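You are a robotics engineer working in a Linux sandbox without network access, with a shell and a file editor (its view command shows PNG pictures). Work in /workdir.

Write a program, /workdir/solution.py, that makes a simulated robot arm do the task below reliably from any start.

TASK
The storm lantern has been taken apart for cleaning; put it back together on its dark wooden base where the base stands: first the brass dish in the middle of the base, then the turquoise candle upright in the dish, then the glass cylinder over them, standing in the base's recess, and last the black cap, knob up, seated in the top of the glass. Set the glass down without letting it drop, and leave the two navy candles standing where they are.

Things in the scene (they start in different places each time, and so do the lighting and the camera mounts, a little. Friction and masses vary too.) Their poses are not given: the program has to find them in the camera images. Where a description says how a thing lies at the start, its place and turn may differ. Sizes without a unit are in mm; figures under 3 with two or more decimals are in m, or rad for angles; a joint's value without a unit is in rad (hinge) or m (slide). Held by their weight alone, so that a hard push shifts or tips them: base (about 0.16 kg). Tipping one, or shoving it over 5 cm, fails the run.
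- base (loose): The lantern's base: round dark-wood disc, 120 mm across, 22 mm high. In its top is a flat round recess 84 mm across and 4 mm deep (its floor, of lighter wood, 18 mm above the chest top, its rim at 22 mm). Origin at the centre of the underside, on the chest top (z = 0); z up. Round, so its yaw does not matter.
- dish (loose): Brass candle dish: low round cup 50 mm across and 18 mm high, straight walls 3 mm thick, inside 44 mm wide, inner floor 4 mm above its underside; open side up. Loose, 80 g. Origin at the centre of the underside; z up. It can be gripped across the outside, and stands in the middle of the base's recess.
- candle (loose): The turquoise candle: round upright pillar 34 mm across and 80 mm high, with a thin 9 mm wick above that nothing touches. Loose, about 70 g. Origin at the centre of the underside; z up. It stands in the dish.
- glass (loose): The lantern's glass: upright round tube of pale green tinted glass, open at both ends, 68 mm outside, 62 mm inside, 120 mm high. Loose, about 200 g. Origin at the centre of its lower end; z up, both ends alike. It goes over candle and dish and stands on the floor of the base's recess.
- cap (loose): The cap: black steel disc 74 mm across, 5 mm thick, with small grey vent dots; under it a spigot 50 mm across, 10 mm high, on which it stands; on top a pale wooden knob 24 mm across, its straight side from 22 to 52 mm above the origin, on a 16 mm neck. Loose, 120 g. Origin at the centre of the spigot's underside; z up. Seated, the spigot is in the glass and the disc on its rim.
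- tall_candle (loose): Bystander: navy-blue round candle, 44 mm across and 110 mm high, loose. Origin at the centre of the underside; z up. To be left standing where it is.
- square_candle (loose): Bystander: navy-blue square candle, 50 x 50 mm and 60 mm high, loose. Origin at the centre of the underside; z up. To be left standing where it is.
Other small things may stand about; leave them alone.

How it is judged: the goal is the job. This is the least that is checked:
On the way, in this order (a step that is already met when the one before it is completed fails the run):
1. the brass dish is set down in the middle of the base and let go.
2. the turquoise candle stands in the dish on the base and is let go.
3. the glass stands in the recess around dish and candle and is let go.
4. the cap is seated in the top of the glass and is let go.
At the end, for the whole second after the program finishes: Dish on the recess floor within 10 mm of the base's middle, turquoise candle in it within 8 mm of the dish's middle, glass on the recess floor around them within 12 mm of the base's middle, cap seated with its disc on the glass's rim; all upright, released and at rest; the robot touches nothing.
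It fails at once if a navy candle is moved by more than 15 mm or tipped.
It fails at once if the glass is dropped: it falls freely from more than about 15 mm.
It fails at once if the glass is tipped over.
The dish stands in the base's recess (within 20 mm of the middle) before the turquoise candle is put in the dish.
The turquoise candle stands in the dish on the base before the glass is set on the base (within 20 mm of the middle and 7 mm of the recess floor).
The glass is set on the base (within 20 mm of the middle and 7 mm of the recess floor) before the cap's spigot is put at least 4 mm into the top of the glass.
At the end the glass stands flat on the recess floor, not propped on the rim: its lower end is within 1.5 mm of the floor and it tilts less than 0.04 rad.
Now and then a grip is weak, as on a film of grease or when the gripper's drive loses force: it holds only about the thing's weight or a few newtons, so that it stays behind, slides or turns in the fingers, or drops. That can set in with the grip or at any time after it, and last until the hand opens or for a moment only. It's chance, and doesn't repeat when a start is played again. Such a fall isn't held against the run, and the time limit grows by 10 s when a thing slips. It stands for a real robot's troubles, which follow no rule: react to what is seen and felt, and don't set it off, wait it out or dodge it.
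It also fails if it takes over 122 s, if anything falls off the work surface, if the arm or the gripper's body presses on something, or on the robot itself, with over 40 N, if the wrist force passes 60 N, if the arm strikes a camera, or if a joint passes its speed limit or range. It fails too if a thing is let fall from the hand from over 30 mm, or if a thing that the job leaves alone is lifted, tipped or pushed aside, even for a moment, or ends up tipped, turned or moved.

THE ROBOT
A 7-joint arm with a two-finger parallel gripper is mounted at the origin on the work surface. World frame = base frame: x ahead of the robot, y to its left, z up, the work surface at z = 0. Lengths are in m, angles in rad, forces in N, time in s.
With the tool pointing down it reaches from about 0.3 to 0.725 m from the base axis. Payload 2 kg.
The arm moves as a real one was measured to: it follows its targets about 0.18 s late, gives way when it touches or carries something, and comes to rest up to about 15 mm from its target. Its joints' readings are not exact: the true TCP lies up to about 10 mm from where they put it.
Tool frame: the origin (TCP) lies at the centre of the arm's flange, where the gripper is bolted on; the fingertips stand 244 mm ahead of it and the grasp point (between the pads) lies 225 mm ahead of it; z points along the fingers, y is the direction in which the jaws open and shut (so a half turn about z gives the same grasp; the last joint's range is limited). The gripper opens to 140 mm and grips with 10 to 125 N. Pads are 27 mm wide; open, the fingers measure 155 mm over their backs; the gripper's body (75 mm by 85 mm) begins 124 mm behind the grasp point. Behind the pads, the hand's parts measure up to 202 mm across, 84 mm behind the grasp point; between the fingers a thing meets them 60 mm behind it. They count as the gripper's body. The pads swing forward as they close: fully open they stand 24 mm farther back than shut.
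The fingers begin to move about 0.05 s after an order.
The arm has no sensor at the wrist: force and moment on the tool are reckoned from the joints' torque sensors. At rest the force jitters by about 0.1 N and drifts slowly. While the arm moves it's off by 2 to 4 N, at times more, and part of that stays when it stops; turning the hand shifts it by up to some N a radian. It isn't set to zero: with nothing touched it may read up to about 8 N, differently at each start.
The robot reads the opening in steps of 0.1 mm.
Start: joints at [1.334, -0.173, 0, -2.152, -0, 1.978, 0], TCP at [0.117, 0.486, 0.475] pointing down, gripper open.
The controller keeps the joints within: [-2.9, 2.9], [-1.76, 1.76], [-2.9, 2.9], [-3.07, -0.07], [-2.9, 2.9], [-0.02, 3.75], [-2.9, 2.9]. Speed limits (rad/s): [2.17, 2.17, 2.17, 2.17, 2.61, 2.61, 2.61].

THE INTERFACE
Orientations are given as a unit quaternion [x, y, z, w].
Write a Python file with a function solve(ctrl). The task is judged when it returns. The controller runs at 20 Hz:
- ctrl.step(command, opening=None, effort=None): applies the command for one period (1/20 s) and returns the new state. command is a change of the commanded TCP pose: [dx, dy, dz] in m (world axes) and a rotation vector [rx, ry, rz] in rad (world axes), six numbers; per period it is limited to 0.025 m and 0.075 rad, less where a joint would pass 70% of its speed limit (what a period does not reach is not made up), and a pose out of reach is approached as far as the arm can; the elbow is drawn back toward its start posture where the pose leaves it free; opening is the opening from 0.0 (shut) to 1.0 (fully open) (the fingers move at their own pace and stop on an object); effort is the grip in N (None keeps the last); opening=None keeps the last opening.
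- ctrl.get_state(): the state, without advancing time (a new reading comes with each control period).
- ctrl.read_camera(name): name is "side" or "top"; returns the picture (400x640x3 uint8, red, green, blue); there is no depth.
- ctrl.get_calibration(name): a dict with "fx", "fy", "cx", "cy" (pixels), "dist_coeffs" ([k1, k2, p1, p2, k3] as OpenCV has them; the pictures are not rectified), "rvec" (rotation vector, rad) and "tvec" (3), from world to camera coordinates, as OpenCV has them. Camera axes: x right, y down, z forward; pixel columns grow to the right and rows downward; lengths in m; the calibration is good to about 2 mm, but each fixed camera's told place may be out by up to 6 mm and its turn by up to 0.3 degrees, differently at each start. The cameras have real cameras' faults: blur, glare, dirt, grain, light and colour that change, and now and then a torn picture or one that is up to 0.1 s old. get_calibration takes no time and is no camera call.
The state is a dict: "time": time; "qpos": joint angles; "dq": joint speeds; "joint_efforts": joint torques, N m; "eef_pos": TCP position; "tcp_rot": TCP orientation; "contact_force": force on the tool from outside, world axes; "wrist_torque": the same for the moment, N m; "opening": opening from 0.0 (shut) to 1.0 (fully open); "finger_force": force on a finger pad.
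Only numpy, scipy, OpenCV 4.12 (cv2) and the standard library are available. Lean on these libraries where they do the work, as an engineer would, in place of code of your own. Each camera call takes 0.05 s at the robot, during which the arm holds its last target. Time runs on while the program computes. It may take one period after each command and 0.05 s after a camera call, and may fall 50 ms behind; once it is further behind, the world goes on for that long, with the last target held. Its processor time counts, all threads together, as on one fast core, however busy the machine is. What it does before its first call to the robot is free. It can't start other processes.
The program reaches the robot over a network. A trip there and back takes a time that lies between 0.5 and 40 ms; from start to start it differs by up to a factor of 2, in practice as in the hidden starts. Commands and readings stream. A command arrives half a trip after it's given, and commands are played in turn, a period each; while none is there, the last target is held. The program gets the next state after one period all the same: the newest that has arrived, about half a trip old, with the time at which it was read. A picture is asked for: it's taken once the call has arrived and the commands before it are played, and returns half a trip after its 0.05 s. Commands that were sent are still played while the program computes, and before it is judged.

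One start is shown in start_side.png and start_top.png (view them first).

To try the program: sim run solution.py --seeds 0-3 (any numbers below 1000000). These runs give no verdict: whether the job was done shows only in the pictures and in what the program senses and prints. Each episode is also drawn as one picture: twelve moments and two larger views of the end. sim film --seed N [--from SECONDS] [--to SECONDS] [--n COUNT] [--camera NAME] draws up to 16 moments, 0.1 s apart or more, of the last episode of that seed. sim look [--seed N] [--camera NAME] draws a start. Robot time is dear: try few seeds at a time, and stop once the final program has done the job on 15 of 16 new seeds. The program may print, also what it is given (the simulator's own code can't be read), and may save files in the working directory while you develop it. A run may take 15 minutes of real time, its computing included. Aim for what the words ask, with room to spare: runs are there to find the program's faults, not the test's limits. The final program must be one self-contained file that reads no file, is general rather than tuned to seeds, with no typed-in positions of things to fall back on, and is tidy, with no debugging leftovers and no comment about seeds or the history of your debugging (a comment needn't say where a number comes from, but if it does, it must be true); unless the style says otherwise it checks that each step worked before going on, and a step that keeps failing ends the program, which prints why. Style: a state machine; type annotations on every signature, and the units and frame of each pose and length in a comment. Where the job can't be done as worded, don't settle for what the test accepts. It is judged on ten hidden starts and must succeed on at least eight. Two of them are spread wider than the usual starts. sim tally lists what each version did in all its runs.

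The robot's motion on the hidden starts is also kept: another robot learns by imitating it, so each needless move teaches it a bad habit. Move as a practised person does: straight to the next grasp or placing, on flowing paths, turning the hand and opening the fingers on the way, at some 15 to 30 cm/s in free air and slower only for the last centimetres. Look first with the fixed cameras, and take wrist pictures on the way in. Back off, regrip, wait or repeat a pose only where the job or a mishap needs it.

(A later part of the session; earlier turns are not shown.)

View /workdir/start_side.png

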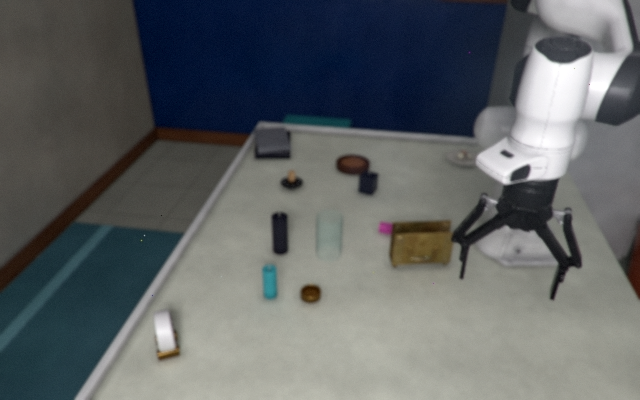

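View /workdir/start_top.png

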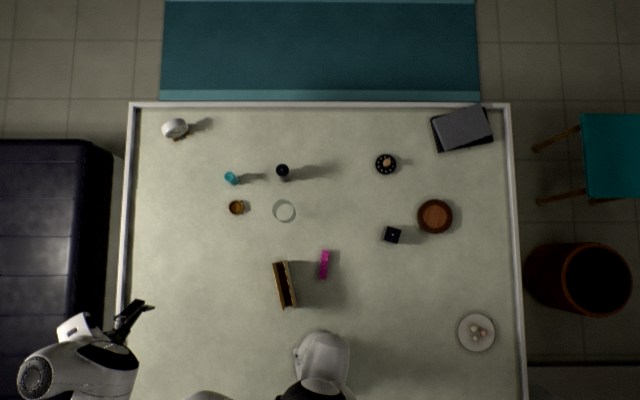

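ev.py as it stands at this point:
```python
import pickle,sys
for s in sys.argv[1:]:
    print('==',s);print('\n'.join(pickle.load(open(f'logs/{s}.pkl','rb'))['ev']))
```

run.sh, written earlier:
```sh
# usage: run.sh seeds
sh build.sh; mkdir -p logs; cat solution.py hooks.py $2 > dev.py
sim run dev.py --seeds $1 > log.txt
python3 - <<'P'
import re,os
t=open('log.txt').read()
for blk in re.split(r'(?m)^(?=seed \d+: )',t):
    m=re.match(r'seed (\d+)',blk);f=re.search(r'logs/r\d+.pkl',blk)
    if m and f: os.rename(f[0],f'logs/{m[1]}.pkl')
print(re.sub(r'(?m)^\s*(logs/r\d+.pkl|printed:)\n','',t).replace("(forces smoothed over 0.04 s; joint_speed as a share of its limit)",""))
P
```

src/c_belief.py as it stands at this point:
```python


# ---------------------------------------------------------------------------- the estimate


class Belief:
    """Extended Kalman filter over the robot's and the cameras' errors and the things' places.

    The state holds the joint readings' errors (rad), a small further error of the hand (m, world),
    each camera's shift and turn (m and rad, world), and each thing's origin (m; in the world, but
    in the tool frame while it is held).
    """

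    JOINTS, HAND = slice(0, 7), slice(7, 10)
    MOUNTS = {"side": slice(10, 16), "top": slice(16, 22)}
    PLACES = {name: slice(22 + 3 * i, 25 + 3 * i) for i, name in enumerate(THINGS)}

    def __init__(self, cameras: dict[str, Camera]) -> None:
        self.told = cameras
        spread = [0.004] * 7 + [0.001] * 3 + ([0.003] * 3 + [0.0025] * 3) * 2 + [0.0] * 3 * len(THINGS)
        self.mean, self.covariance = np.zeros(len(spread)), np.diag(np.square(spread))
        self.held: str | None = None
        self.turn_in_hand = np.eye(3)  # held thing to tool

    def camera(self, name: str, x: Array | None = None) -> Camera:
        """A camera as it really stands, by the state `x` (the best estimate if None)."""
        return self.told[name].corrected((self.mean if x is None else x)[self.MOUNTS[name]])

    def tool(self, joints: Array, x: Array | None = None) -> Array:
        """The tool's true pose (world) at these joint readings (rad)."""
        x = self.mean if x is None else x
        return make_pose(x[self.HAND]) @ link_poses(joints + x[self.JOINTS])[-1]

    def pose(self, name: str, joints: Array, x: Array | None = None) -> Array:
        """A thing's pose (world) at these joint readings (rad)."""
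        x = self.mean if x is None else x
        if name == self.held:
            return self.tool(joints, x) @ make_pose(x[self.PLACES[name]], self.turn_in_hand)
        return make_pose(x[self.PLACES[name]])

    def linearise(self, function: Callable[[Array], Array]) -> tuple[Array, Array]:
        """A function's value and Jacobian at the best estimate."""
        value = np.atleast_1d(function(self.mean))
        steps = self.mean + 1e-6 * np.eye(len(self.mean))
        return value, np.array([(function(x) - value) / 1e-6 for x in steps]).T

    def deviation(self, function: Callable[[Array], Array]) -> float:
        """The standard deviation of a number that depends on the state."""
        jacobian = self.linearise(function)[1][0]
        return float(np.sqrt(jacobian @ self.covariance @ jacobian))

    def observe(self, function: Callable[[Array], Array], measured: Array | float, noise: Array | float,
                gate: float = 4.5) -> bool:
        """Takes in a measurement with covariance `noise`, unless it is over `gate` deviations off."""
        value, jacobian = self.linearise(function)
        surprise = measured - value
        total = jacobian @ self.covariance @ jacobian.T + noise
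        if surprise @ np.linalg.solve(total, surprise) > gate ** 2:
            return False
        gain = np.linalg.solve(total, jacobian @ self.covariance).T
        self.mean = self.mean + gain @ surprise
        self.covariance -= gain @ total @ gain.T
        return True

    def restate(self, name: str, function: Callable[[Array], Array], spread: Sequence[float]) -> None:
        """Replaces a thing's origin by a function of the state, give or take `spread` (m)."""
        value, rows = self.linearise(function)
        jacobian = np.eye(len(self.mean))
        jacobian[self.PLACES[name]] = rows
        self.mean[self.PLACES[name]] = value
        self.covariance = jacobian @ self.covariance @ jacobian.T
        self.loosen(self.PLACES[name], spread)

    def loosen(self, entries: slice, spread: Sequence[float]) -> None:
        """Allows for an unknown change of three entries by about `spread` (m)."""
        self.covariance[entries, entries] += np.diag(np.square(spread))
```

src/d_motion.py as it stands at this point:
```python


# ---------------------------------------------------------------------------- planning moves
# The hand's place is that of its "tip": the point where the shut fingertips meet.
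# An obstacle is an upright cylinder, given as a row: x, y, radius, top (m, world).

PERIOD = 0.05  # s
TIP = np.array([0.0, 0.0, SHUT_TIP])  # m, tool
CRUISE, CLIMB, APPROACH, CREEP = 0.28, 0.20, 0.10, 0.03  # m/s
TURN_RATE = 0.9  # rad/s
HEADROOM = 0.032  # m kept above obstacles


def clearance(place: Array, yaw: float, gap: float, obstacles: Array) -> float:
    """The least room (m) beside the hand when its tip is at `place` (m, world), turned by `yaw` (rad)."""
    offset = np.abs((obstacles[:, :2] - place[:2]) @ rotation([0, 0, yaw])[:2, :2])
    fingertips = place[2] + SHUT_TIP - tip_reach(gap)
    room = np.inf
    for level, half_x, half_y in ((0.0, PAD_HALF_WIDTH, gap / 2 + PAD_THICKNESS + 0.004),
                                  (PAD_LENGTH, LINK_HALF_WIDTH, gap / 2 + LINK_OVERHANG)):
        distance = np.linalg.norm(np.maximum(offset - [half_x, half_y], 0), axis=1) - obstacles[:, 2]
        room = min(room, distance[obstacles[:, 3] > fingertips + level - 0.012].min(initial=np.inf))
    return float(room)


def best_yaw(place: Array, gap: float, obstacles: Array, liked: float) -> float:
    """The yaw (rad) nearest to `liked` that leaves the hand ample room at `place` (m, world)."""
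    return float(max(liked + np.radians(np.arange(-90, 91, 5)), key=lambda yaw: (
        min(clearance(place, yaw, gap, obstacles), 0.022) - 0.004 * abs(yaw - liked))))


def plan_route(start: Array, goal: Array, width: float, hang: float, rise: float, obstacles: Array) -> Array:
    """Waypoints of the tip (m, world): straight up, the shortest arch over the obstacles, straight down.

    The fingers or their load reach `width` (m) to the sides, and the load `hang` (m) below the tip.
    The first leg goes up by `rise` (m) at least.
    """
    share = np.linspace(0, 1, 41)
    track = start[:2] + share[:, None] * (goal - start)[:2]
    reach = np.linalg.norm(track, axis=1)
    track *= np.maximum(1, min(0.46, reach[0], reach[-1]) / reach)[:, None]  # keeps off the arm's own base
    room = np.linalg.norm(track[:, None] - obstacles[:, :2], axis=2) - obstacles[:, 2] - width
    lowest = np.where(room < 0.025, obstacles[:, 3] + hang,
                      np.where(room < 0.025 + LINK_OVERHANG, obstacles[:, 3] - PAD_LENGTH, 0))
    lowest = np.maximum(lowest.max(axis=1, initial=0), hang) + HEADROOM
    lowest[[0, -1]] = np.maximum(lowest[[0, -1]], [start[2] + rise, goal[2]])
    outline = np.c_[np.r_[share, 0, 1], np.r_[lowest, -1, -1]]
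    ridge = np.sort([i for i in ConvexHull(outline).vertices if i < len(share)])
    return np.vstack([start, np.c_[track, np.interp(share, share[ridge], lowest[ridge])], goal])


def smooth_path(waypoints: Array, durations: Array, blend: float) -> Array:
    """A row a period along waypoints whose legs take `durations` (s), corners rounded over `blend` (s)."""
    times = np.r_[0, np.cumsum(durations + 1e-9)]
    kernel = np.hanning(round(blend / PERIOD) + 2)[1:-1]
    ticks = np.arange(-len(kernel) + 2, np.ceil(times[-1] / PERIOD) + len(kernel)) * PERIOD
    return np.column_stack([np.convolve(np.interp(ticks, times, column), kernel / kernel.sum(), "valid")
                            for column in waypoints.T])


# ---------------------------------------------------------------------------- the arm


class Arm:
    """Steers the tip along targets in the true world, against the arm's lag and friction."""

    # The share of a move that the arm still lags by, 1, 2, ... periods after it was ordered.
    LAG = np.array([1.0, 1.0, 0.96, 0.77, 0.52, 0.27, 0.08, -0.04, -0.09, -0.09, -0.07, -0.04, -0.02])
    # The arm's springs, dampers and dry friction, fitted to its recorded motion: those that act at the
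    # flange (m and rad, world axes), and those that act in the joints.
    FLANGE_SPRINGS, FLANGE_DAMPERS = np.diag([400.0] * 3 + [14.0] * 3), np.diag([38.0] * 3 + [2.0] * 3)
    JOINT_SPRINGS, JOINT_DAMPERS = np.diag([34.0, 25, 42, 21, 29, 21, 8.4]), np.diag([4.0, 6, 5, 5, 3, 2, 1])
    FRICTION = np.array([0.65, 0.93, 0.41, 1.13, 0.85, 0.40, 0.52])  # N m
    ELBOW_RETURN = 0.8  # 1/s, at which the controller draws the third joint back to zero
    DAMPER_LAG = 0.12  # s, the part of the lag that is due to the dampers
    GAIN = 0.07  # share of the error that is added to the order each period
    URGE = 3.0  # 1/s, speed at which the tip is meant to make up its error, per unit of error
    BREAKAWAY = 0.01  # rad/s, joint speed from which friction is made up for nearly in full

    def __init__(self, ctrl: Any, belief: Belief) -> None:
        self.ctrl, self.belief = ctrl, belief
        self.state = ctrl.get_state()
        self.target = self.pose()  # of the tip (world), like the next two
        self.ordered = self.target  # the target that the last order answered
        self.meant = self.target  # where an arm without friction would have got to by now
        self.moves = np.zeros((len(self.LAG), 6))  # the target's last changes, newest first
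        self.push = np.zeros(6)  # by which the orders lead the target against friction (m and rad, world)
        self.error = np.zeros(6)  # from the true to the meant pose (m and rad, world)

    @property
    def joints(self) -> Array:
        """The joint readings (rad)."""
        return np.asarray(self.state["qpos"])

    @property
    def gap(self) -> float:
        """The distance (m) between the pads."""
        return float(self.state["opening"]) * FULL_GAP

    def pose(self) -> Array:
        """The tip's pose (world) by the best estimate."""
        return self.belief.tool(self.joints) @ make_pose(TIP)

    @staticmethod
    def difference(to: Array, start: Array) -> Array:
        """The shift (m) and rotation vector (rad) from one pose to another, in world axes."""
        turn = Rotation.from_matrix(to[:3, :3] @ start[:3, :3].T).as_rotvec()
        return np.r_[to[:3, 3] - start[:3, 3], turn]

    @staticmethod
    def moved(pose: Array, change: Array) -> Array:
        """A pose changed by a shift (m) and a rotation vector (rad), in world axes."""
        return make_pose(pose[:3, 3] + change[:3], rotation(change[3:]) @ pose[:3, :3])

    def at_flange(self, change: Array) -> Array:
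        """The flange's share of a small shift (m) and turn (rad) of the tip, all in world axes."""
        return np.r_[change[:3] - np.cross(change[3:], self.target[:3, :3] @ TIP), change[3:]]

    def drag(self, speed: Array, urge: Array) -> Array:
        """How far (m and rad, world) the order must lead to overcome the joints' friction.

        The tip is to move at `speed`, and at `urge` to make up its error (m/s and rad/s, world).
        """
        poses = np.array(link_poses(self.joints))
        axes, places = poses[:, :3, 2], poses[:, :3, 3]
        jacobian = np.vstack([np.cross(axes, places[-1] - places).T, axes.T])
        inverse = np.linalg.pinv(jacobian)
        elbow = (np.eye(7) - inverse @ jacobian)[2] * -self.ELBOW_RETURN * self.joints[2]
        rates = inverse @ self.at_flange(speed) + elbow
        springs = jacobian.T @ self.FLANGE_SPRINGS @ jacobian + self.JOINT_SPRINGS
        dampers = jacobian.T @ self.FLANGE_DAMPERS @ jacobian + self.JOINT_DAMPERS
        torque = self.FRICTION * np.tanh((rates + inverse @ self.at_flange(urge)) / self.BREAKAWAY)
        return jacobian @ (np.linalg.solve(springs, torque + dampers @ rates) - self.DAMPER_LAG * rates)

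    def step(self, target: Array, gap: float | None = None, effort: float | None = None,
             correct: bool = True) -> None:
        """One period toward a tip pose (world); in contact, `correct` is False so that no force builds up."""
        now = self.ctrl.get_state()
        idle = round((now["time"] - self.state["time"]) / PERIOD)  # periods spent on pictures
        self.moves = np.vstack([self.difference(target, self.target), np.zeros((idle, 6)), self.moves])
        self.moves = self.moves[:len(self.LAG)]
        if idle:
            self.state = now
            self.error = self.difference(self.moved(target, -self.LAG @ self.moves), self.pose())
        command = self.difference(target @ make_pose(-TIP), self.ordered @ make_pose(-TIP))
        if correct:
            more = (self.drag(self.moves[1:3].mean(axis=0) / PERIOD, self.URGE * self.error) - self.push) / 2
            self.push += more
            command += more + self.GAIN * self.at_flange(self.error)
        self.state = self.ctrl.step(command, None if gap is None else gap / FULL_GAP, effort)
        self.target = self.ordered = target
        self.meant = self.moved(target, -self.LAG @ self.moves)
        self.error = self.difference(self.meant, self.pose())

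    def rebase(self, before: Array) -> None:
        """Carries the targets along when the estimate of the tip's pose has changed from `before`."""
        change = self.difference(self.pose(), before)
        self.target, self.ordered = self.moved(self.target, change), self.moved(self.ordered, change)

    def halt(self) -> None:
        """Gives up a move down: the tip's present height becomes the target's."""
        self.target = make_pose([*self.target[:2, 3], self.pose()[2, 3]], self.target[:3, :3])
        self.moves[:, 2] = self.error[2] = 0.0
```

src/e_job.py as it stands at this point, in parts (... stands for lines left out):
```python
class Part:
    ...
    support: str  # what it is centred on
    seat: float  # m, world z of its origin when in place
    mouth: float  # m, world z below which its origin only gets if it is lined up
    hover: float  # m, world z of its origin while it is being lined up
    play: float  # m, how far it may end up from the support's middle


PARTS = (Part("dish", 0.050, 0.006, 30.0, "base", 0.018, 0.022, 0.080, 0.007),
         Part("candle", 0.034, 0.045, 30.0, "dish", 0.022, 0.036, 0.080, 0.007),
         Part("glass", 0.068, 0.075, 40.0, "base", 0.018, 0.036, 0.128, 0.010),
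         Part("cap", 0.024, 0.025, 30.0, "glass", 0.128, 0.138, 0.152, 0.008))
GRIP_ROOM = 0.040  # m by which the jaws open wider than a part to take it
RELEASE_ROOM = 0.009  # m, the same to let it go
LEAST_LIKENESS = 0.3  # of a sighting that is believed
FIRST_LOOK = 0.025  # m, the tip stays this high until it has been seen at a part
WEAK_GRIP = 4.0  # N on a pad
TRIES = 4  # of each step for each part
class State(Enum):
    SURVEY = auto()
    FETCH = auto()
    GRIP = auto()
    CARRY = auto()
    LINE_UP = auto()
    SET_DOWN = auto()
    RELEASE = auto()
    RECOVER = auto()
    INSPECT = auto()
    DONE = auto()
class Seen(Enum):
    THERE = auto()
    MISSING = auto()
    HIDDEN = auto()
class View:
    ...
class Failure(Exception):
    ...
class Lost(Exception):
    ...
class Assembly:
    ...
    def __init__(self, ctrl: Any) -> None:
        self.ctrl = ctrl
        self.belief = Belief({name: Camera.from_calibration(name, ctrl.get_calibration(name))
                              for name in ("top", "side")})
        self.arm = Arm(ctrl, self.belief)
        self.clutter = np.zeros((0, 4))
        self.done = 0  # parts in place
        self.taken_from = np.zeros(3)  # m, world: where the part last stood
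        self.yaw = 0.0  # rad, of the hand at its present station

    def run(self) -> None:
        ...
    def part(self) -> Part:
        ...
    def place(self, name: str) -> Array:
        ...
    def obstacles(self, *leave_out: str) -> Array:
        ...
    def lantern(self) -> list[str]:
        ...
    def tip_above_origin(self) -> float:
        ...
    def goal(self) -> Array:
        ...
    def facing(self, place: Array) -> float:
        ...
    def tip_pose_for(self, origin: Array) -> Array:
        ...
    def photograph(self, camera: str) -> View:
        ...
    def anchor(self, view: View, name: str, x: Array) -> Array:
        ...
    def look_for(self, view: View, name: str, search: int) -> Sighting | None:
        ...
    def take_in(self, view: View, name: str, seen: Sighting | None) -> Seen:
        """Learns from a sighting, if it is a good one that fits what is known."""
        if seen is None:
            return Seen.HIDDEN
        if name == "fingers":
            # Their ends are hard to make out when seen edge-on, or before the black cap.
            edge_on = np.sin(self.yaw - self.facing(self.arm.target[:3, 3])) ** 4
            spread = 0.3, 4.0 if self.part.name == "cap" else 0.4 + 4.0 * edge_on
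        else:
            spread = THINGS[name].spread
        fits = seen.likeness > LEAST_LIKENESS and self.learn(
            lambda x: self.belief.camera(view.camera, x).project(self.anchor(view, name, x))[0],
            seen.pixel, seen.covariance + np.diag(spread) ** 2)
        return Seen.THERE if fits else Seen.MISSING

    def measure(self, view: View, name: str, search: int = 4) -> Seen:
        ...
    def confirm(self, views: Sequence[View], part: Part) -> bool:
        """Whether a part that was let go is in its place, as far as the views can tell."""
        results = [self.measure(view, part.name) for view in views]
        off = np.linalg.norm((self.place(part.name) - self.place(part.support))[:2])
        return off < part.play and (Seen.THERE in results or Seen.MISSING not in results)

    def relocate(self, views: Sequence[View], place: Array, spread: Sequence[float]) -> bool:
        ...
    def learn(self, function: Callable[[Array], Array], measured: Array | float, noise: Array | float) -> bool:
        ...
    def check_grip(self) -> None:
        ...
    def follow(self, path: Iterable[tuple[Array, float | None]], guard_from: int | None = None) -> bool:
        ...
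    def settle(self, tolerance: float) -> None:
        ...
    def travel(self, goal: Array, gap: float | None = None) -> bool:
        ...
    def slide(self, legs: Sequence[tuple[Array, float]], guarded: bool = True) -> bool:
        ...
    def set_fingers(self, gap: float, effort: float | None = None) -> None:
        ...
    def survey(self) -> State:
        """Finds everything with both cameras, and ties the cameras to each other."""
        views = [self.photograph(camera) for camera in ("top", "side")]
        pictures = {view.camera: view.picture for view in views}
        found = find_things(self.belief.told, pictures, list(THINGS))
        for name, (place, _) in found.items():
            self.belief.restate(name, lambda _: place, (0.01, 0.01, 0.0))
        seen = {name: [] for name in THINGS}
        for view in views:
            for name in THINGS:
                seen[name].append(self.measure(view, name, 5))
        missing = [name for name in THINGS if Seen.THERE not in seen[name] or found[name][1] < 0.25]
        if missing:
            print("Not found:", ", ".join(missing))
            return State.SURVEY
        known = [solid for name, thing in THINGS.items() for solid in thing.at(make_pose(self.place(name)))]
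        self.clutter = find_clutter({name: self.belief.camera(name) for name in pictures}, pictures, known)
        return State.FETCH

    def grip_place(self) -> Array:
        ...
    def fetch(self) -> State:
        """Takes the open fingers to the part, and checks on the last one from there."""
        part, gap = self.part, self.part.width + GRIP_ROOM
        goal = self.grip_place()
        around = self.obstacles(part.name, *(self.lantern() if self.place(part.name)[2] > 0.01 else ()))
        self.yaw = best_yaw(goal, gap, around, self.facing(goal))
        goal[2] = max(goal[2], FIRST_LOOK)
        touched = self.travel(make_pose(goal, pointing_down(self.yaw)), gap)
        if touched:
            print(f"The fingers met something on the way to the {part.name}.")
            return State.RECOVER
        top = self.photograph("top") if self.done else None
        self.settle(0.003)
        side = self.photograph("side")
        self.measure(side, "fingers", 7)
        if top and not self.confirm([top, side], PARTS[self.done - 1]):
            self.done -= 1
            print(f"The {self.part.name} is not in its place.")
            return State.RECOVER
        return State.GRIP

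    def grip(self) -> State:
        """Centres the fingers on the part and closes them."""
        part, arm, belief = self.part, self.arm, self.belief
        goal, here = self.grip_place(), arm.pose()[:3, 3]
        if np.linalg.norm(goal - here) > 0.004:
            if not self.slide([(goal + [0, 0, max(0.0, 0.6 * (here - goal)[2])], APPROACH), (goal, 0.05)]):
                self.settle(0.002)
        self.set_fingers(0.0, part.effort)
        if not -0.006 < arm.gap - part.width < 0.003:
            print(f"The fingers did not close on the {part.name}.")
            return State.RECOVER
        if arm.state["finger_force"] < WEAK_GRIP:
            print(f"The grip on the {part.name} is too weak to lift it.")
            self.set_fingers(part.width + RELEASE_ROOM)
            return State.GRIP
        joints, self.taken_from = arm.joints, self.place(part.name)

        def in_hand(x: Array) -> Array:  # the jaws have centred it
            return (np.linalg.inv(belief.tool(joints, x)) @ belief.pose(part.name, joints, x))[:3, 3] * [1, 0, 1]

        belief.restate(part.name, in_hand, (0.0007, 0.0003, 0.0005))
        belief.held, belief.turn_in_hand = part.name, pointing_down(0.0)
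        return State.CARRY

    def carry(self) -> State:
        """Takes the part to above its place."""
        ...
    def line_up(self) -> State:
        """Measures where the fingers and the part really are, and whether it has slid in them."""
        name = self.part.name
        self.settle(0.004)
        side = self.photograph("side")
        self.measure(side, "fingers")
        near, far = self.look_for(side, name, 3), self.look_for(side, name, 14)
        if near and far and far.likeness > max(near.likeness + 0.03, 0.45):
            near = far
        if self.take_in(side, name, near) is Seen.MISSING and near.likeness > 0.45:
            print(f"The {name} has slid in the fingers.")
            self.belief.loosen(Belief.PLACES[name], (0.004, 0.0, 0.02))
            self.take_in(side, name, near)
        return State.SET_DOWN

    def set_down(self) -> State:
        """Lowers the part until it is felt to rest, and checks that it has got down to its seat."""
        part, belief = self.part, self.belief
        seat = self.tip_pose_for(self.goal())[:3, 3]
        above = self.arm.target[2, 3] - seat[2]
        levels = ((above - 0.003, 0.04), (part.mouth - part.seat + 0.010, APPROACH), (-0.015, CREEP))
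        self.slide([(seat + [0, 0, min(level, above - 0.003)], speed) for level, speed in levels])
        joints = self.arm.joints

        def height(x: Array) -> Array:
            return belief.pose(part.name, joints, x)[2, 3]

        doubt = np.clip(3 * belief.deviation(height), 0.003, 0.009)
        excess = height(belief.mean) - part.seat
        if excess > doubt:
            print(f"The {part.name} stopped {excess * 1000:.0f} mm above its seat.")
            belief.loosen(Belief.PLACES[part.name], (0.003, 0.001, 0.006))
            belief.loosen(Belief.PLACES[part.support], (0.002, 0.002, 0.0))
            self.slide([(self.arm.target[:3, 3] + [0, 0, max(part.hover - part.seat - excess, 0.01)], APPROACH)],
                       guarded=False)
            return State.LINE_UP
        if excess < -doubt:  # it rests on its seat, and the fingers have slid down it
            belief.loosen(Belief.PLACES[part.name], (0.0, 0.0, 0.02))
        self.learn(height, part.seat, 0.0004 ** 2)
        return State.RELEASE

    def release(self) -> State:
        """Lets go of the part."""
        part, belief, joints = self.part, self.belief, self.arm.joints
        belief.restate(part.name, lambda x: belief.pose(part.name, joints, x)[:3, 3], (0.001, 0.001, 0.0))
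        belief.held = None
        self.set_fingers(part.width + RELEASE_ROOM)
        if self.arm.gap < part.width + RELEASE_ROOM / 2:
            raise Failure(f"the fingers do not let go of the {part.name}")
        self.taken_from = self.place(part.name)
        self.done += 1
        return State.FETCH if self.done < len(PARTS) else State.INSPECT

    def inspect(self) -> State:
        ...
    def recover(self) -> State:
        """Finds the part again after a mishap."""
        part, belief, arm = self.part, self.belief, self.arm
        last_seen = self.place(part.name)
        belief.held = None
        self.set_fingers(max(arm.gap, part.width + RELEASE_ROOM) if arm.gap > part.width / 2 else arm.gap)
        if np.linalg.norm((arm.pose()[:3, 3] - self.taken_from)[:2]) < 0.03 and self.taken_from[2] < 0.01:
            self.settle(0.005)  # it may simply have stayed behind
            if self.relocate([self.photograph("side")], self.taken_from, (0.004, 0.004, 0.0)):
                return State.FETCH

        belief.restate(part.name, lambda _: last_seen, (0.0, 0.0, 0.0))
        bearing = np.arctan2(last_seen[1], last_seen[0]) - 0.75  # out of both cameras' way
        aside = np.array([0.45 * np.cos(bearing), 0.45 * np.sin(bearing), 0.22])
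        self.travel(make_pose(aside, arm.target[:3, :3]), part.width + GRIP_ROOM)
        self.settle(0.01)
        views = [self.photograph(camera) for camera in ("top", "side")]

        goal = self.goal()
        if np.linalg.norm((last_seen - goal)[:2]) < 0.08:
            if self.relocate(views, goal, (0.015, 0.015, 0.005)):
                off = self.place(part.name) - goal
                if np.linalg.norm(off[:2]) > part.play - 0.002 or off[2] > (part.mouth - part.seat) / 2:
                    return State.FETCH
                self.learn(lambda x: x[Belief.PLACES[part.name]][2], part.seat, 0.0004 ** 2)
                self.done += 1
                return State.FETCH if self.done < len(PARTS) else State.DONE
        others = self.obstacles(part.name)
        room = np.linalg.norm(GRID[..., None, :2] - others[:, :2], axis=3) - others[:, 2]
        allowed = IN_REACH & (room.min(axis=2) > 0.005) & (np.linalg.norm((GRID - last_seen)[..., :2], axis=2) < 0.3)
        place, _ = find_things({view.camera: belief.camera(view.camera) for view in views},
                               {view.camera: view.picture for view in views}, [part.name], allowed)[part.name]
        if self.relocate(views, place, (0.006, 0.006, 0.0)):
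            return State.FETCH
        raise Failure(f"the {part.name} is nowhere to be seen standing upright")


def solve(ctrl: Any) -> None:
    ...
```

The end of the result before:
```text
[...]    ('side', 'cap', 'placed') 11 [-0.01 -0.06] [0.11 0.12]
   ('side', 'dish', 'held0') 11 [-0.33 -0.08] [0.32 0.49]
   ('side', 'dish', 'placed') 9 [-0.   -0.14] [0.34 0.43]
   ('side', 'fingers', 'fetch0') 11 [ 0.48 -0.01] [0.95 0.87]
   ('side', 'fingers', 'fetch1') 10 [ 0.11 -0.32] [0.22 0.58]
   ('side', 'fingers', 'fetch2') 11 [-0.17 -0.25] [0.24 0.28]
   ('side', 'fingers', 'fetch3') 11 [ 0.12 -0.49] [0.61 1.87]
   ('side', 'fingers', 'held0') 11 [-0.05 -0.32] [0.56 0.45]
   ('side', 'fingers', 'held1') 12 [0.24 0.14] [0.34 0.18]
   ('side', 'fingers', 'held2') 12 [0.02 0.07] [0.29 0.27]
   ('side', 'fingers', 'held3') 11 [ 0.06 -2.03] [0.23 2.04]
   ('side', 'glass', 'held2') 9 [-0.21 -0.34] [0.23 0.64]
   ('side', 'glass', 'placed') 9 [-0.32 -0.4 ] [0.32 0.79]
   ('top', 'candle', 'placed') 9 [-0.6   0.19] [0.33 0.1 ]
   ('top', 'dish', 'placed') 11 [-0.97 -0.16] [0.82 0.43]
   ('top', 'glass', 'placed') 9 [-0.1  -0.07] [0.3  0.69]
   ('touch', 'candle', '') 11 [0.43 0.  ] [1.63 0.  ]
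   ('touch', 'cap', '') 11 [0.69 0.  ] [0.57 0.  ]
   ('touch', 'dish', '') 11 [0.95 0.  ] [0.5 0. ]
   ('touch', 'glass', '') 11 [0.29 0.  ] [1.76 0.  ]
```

```bash
cd /workdir; python3 - <<'E'
p='src/c_belief.py';s=open(p).read()
s=s.replace("spread = [0.004] * 7","spread = [0.0035] * 7")
s=s.replace("        self.held: str","        self.mean[self.JOINTS] = self.USUAL_JOINT_ERRORS\n        self.held: str")
s=s.replace("\n    def __init__(self, cameras","    USUAL_JOINT_ERRORS = (0.003, 0.004, 0.004, -0.003, 0.006, -0.005, 0.0)  # rad, measured on this arm\n\n    def __init__(self, cameras")
open(p,'w').write(s)
p='src/d_motion.py';s=open(p).read()
s=s.replace("CRUISE, CLIMB, APPROACH, CREEP = 0.28, 0.20, 0.10, 0.03","CRUISE, CLIMB, APPROACH, CREEP, TOUCH = 0.28, 0.20, 0.12, 0.04, 0.018")
open(p,'w').write(s)
p='src/e_job.py';s=open(p).read()
s=s.replace('''            spread = 0.3, 4.0 if self.part.name == "cap" else 0.4 + 4.0 * edge_on
''','''            spread = (0.8, 4.0) if self.part.name == "cap" else (0.3, 0.4 + 4.0 * edge_on)
        elif name in self.lantern()[1:]:  # against the dark wood, light and shade mislead more
            spread = (0.8, 0.8)
''')
s=s.replace("results = [self.measure(view, part.name) for","results = [self.measure(view, part.name, 2) for")
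s=s.replace('"fingers", 7)','"fingers", 8)')
s=s.replace("0.080, 0.007),\n         Part(\"candle\"","0.080, 0.008),\n         Part(\"candle\"").replace("0.128, 0.010)","0.128, 0.008)")
s=s.replace("(0.0007, 0.0003, 0.0005))","(0.001, 0.0003, 0.001))")
a=s.index("        levels = ((above");b=s.index("    def release(self")
s=s[:a]+'''        legs = ((above - 0.003, CREEP), (part.mouth - part.seat + 0.008, APPROACH), (0.005, CREEP),
                (-0.008, TOUCH), (-0.020, CREEP))  # m above the seat, and the speed down to there
        self.slide([(seat + [0, 0, min(level, above - 0.003)], speed) for level, speed in legs])
        joints = self.arm.joints

        def height(x: Array) -> Array:
            return belief.pose(part.name, joints, x)[2, 3]

        excess = height(belief.mean) - part.seat
        self.blocked = excess > max(0.6 * (part.mouth - part.seat), 0.007)
        if self.blocked:
            print(f"The {part.name} stopped {excess * 1000:.0f} mm above its seat.")
            belief.loosen(Belief.PLACES[part.name], (0.003, 0.001, 0.006))
            belief.loosen(Belief.PLACES[part.support], (0.004, 0.004, 0.0))
            rise = max(part.hover - part.seat - excess, 0.02)
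            self.slide([(self.arm.target[:3, 3] + [0, 0, rise], APPROACH)], guarded=False)
            return State.LINE_UP
        if abs(excess) > 2.5 * belief.deviation(height):  # it has slid a little in the fingers
            belief.loosen(Belief.PLACES[part.name], (0.0, 0.0, 0.02))
        self.learn(height, part.seat, 0.0004 ** 2)
        return State.RELEASE

'''+s[b:]
s=s.replace('''            self.take_in(side, name, near)
        return State.SET_DOWN''','''            self.take_in(side, name, near)
        if self.blocked:
            self.measure(side, self.part.support, 6)
        return State.SET_DOWN''')
s=s.replace("        self.yaw = 0.0  # rad","        self.blocked = False  # whether the last try to set a part down ended above its seat\n        self.yaw = 0.0  # rad")
s=s.replace("self.set_fingers(max(arm.gap, part.width + RELEASE_ROOM) if arm.gap > part.width / 2 else arm.gap)","self.set_fingers(max(arm.gap, part.width + GRIP_ROOM))").replace("self.taken_from)[:2]) < 0.03","self.taken_from)[:2]) < 0.08")
s=s.replace("found[name][1] < 0.25","found[name][1] < 0.2")
open(p,'w').write(s)
E
cat > inject.py <<'E'

# ---- fault injection: (part, seconds into the carry)
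FAULTS=[dict(dish=0.0,candle=0.0,glass=0.0,cap=0.0),dict(dish=1.2,cap=1.2),dict(glass=0.9),dict(candle=1.0)]
_st=Rec.step
def st(s,c,o,e):
    A=CUR['A']
    if 'F' not in CUR:
        k=int(open('fault.txt').read());open('fault.txt','w').write(str(k+1));CUR['F']=FAULTS[k%len(FAULTS)];print('faults',CUR['F']);CUR['n']=0;CUR['open']=0
    if CUR['state']=='carry' and A.part.name in CUR['F']:
        CUR['n']+=1
        if CUR['n']*.05>CUR['F'][A.part.name]: CUR['open']=(13 if CUR['F'][A.part.name]==0 else 6);del CUR['F'][A.part.name];CUR['n']=0
    if CUR['open']:
        CUR['open']-=1;o=(A.part.width+.002)/.14 if CUR['open'] else 0.
    return _st(s,c,o,e)
Rec.step=st
E
echo 0 > fault.txt; sh run.sh 13-16 inject.py;  python3 ev.py 13 14 15 16| grep -E -A5 '==|RECOVER' | cut -c1-150
```

```text
seed 13: ran (59.55 s, 1.75 s of it while the program computed)
  peaks : {'wrist_N': 6.69, 'joint_speed': 0.41}
    faults {'dish': 0.0, 'candle': 0.0, 'glass': 0.0, 'cap': 0.0}
    The dish slipped out of the fingers.
    The candle slipped out of the fingers.
    The glass slipped out of the fingers.
    The cap slipped out of the fingers.
    The lantern is assembled.
    offsets dish [2.1 3. ] candle [0.6 0.7] glass [3.2 4.1] cap [2. 1.]
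    weak (8.6, 2.2) (49.0, 0.0) 56 min 0.0
seed 14: ran (60.95 s, 2.42 s of it while the program computed)
  peaks : {'wrist_N': 6.6, 'joint_speed': 0.43}
    faults {'dish': 1.2, 'cap': 1.2}
    The dish slipped out of the fingers.
    The cap slipped out of the fingers.
    The cap stopped 9 mm above its seat.
    The lantern is assembled.
    offsets dish [1.4 2.7] candle [0.8 0.2] glass [-3.8  3.2] cap [0.4 0.8]
    weak (10.4, 17.9) (44.1, 0.0) 14 min 0.0
seed 15: ran (45.73 s, 2.41 s of it while the program computed)
  peaks : {'wrist_N': 5.61, 'joint_speed': 0.55}
    faults {'candle': 1.0}
    The candle slipped out of the fingers.
    The lantern is assembled.
    offsets dish [0.2 1. ] candle [0.9 0.3] glass [1.6 2.2] cap [ 1.4 -0.2]
    weak (16.2, 0.0) (16.5, 0.0) 7 min 0.0
seed 16: ran (29.36 s, 2.18 s of it while the program computed)
  peaks : {'wrist_N': 5.1, 'joint_speed': 0.61}
    faults {'glass': 0.9}
    The glass slipped out of the fingers.
    Stopped: the glass is nowhere to be seen standing upright.
    offsets dish [ 0.7 -1.9] candle [ 1.  -0.2] glass [-297.6 -128.6] cap [  8.4 641.8]
    weak (23.4, 0.1) (23.7, 0.0) 7 min 0.0
seed 13 drawn, picture: /workdir/pics/film_46_13.png
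seed 14 drawn, picture: /workdir/pics/film_46_14.png
seed 15 drawn, picture: /workdir/pics/film_46_15.png
seed 16 drawn, picture: /workdir/pics/film_46_16.png
4 run

== 13
  0.0 SURVEY dish tip [111.6 484.3 228.1] err [-4.   0.4 -3.9] yaw 0 gap 140.0 ff 0
  1.6 FETCH dish tip [111.6 484.3 228.1] err [-4.   0.4 -3.9] yaw 0 gap 140.0 ff 0
  6.6     side fingers THERE d=-1.84,-0.20 sd=0.10,0.28 like=0.98
  6.7 GRIP dish tip [ 431.8 -240.    26.7] err [ 2.   4.8 -2.4] yaw 0 gap 90.0 ff 0
  8.5 CARRY dish tip [ 426.2 -240.1    4.9] err [ 2.   4.8 -2.4] yaw 0 gap 47.8 ff 30 inhand [ -0.5   0.  248.9] off [ -35.1 -433.7  -18. ]
  9.3 RECOVER dish tip [ 431.6 -208.3   75.4] err [ 2.   4.8 -2.4] yaw 9 gap 38.0 ff 0 inhand [ -0.5   0.  248.9] off [ -29.7 -401.9   52.4]
 10.7     side dish THERE d=-0.51,0.56 sd=0.15,0.13 like=0.92
 10.7 FETCH dish tip [ 433.5 -174.3  117.7] err [ 1.6  4.5 -2.2] yaw 9 gap 90.0 ff 0
 12.8     side fingers THERE d=-0.11,-0.15 sd=0.13,0.27 like=0.98
 12.8 GRIP dish tip [ 429.2 -239.9   25.9] err [ 2.   4.4 -2. ] yaw 0 gap 90.0 ff 0
 14.0 CARRY dish tip [ 426.5 -238.3    3.5] err [ 1.9  4.4 -2. ] yaw 0 gap 47.7 ff 30 inhand [  0.2  -0.  247.5] off [ -33.9 -431.3  -18. ]
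--
 23.5 RECOVER candle tip [687.2 -79.5 104. ] err [ 1.1  4.3 -3.2] yaw 9 gap 22.0 ff 0 inhand [ -0.7  -0.  289.7] off [ 224.8 -274.7   36.3]
 24.9     side candle THERE d=0.13,0.41 sd=0.12,0.19 like=0.89
 24.9 FETCH candle tip [657.5 -42.2 117.1] err [ 0.9  4.  -3. ] yaw 9 gap 74.0 ff 0
 26.9     side fingers THERE d=0.06,0.21 sd=0.15,0.26 like=0.95
 26.9     top dish THERE d=-1.40,-0.99 sd=0.56,0.54 like=0.82
 27.0     side dish THERE d=0.06,-0.42 sd=0.37,0.29 like=0.83
--
 36.2 RECOVER glass tip [489.5 -60.5 133.4] err [ 1.1  3.1 -2.8] yaw 9 gap 56.0 ff 0 inhand [ -2.1  -0.  317.4] off [  25.5 -255.6   42. ]
 37.5     side glass THERE d=0.02,0.38 sd=0.09,0.37 like=0.75
 37.5 FETCH glass tip [483.6 -16.1 158.9] err [ 0.9  3.  -2.7] yaw 9 gap 108.0 ff 0
 39.8     side fingers THERE d=-0.05,-0.34 sd=0.10,0.15 like=0.98
 39.8     top candle THERE d=-0.22,0.07 sd=0.21,0.16 like=0.40
 39.8     side candle THERE d=-0.09,-0.20 sd=0.12,0.28 like=0.79
--
 49.0 RECOVER cap tip [580.7 102.   96.6] err [-0.4  3.3 -2.7] yaw 9 gap 12.0 ff 0 inhand [ -0.6  -0.  270.3] off [116.5 -94.5 -57.7]
 50.3     side cap THERE d=0.51,0.64 sd=0.20,0.18 like=0.77
 50.3 FETCH cap tip [560.1 120.1 146.6] err [-0.2  3.  -2.6] yaw 9 gap 64.0 ff 0
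 52.6     side fingers THERE d=0.04,-0.64 sd=0.78,3.30 like=0.90
 52.6     top glass HIDDEN
 52.6     side glass THERE d=-0.11,0.56 sd=0.20,0.85 like=0.51
--
== 14
  0.0 SURVEY dish tip [111.6 484.3 228. ] err [-4.   0.4 -3.9] yaw 0 gap 140.0 ff 0
  2.1 FETCH dish tip [111.6 484.3 228. ] err [-4.   0.4 -3.9] yaw 0 gap 140.0 ff 0
  7.4     side fingers THERE d=-0.08,-0.03 sd=0.13,0.24 like=0.95
  7.4 GRIP dish tip [ 465.  -320.7   25.4] err [ 0.8  4.2 -4. ] yaw -44 gap 90.0 ff 0
  9.1 CARRY dish tip [ 465.  -320.7    5.5] err [ 0.7  4.3 -3.9] yaw -44 gap 46.9 ff 31 inhand [ -0.1   0.  249.5] off [  28.3 -354.1  -18. ]
 10.7 RECOVER dish tip [ 450.6 -146.2   98.8] err [-0.2  3.7 -3.6] yaw 7 gap 40.0 ff 0 inhand [ -0.1   0.  249.5] off [  13.8 -179.6   75.2]
 14.2     top dish THERE d=0.05,0.84 sd=0.28,0.23 like=0.79
 14.2     side dish THERE d=-0.21,0.13 sd=0.11,0.10 like=0.93
 14.2 FETCH dish tip [ 218.8 -397.1  223.9] err [ 3.2  2.5 -3.2] yaw 7 gap 90.0 ff 0
 17.3     side fingers THERE d=0.13,0.15 sd=0.15,0.27 like=0.97
 17.3 GRIP dish tip [ 479.  -179.8   25. ] err [-0.5  4.3 -3.7] yaw 7 gap 90.0 ff 0
--
 44.1 RECOVER cap tip [446.7  32.8 197.1] err [-1.   4.1 -2.9] yaw 7 gap 14.0 ff 0 inhand [ -0.8   0.  269.9] off [ 5.3 -3.3 43.2]
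 47.5     top cap THERE d=0.65,1.08 sd=0.40,0.42 like=0.44
 47.5     side cap MISSING d=1.86,11.27 sd=0.46,0.37 like=0.41
 47.7     top cap THERE d=-0.04,-0.28 sd=0.21,0.22 like=0.74
 47.7     side cap THERE d=0.57,0.19 sd=0.20,0.18 like=0.78
 47.7 FETCH cap tip [ 350.1 -282.9  218.1] err [ 2.   4.  -2.5] yaw 7 gap 64.0 ff 0
--
== 15
  0.0 SURVEY dish tip [111.6 484.3 228.1] err [-4.   0.4 -3.9] yaw 0 gap 140.0 ff 0
  2.1 FETCH dish tip [111.6 484.3 228.1] err [-4.   0.4 -3.9] yaw 0 gap 140.0 ff 0
  5.2     side fingers THERE d=0.44,0.28 sd=0.24,0.20 like=0.93
  5.2 GRIP dish tip [510.5 491.7  25.8] err [-4.8  2.5 -5.2] yaw 16 gap 90.0 ff 0
  7.0 CARRY dish tip [511.2 491.6   5. ] err [-4.9  2.5 -5.1] yaw 16 gap 47.6 ff 30 inhand [  0.   0. 249.] off [ -0.1 510.2 -18. ]
--
 16.5 RECOVER candle tip [496.8 -63.4 122.6] err [-1.2  4.6 -3.9] yaw 10 gap 22.0 ff 0 inhand [  0.2   0.  290. ] off [-14.7 -44.1  54.7]
 20.1     top candle MISSING d=8.31,4.97 sd=0.79,1.11 like=-0.21
 20.4     top candle THERE d=-0.39,0.86 sd=0.40,0.41 like=0.62
 20.4     side candle THERE d=0.52,0.01 sd=0.18,0.37 like=0.78
 20.4 FETCH candle tip [ 289.1 -346.2  221. ] err [ 2.7  3.8 -3.3] yaw 10 gap 74.0 ff 0
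 23.6     side fingers THERE d=-0.25,3.19 sd=0.76,0.94 like=0.87
--
== 16
  0.0 SURVEY dish tip [111.6 484.3 228. ] err [-4.   0.4 -3.9] yaw 0 gap 140.0 ff 0
  2.1 FETCH dish tip [111.6 484.3 228. ] err [-4.   0.4 -3.9] yaw 0 gap 140.0 ff 0
  5.3     side fingers THERE d=2.07,1.35 sd=0.37,0.33 like=0.80
  5.3 GRIP dish tip [529.5 340.7  23.9] err [-5.9  4.  -6.6] yaw 14 gap 90.0 ff 0
  6.7 CARRY dish tip [532.3 338.7   4.4] err [-6.   4.  -6.5] yaw 14 gap 48.1 ff 30 inhand [ -0.3   0.  248.4] off [-143.   527.9  -18. ]
--
 23.7 RECOVER glass tip [ 632.1 -155.4  222.1] err [-0.4  2.9 -3.3] yaw 15 gap 56.0 ff 0 inhand [ -1.4  -0.  317.2] off [-47.4  32.7 130.9]
 27.5     top glass MISSING d=-0.96,1.62 sd=0.37,0.31 like=0.21
 28.0     top glass MISSING d=-3.06,1.06 sd=1.29,0.90 like=0.24
```

View /workdir/pics/film_46_16.png

View /workdir/pics/film_46_14.png

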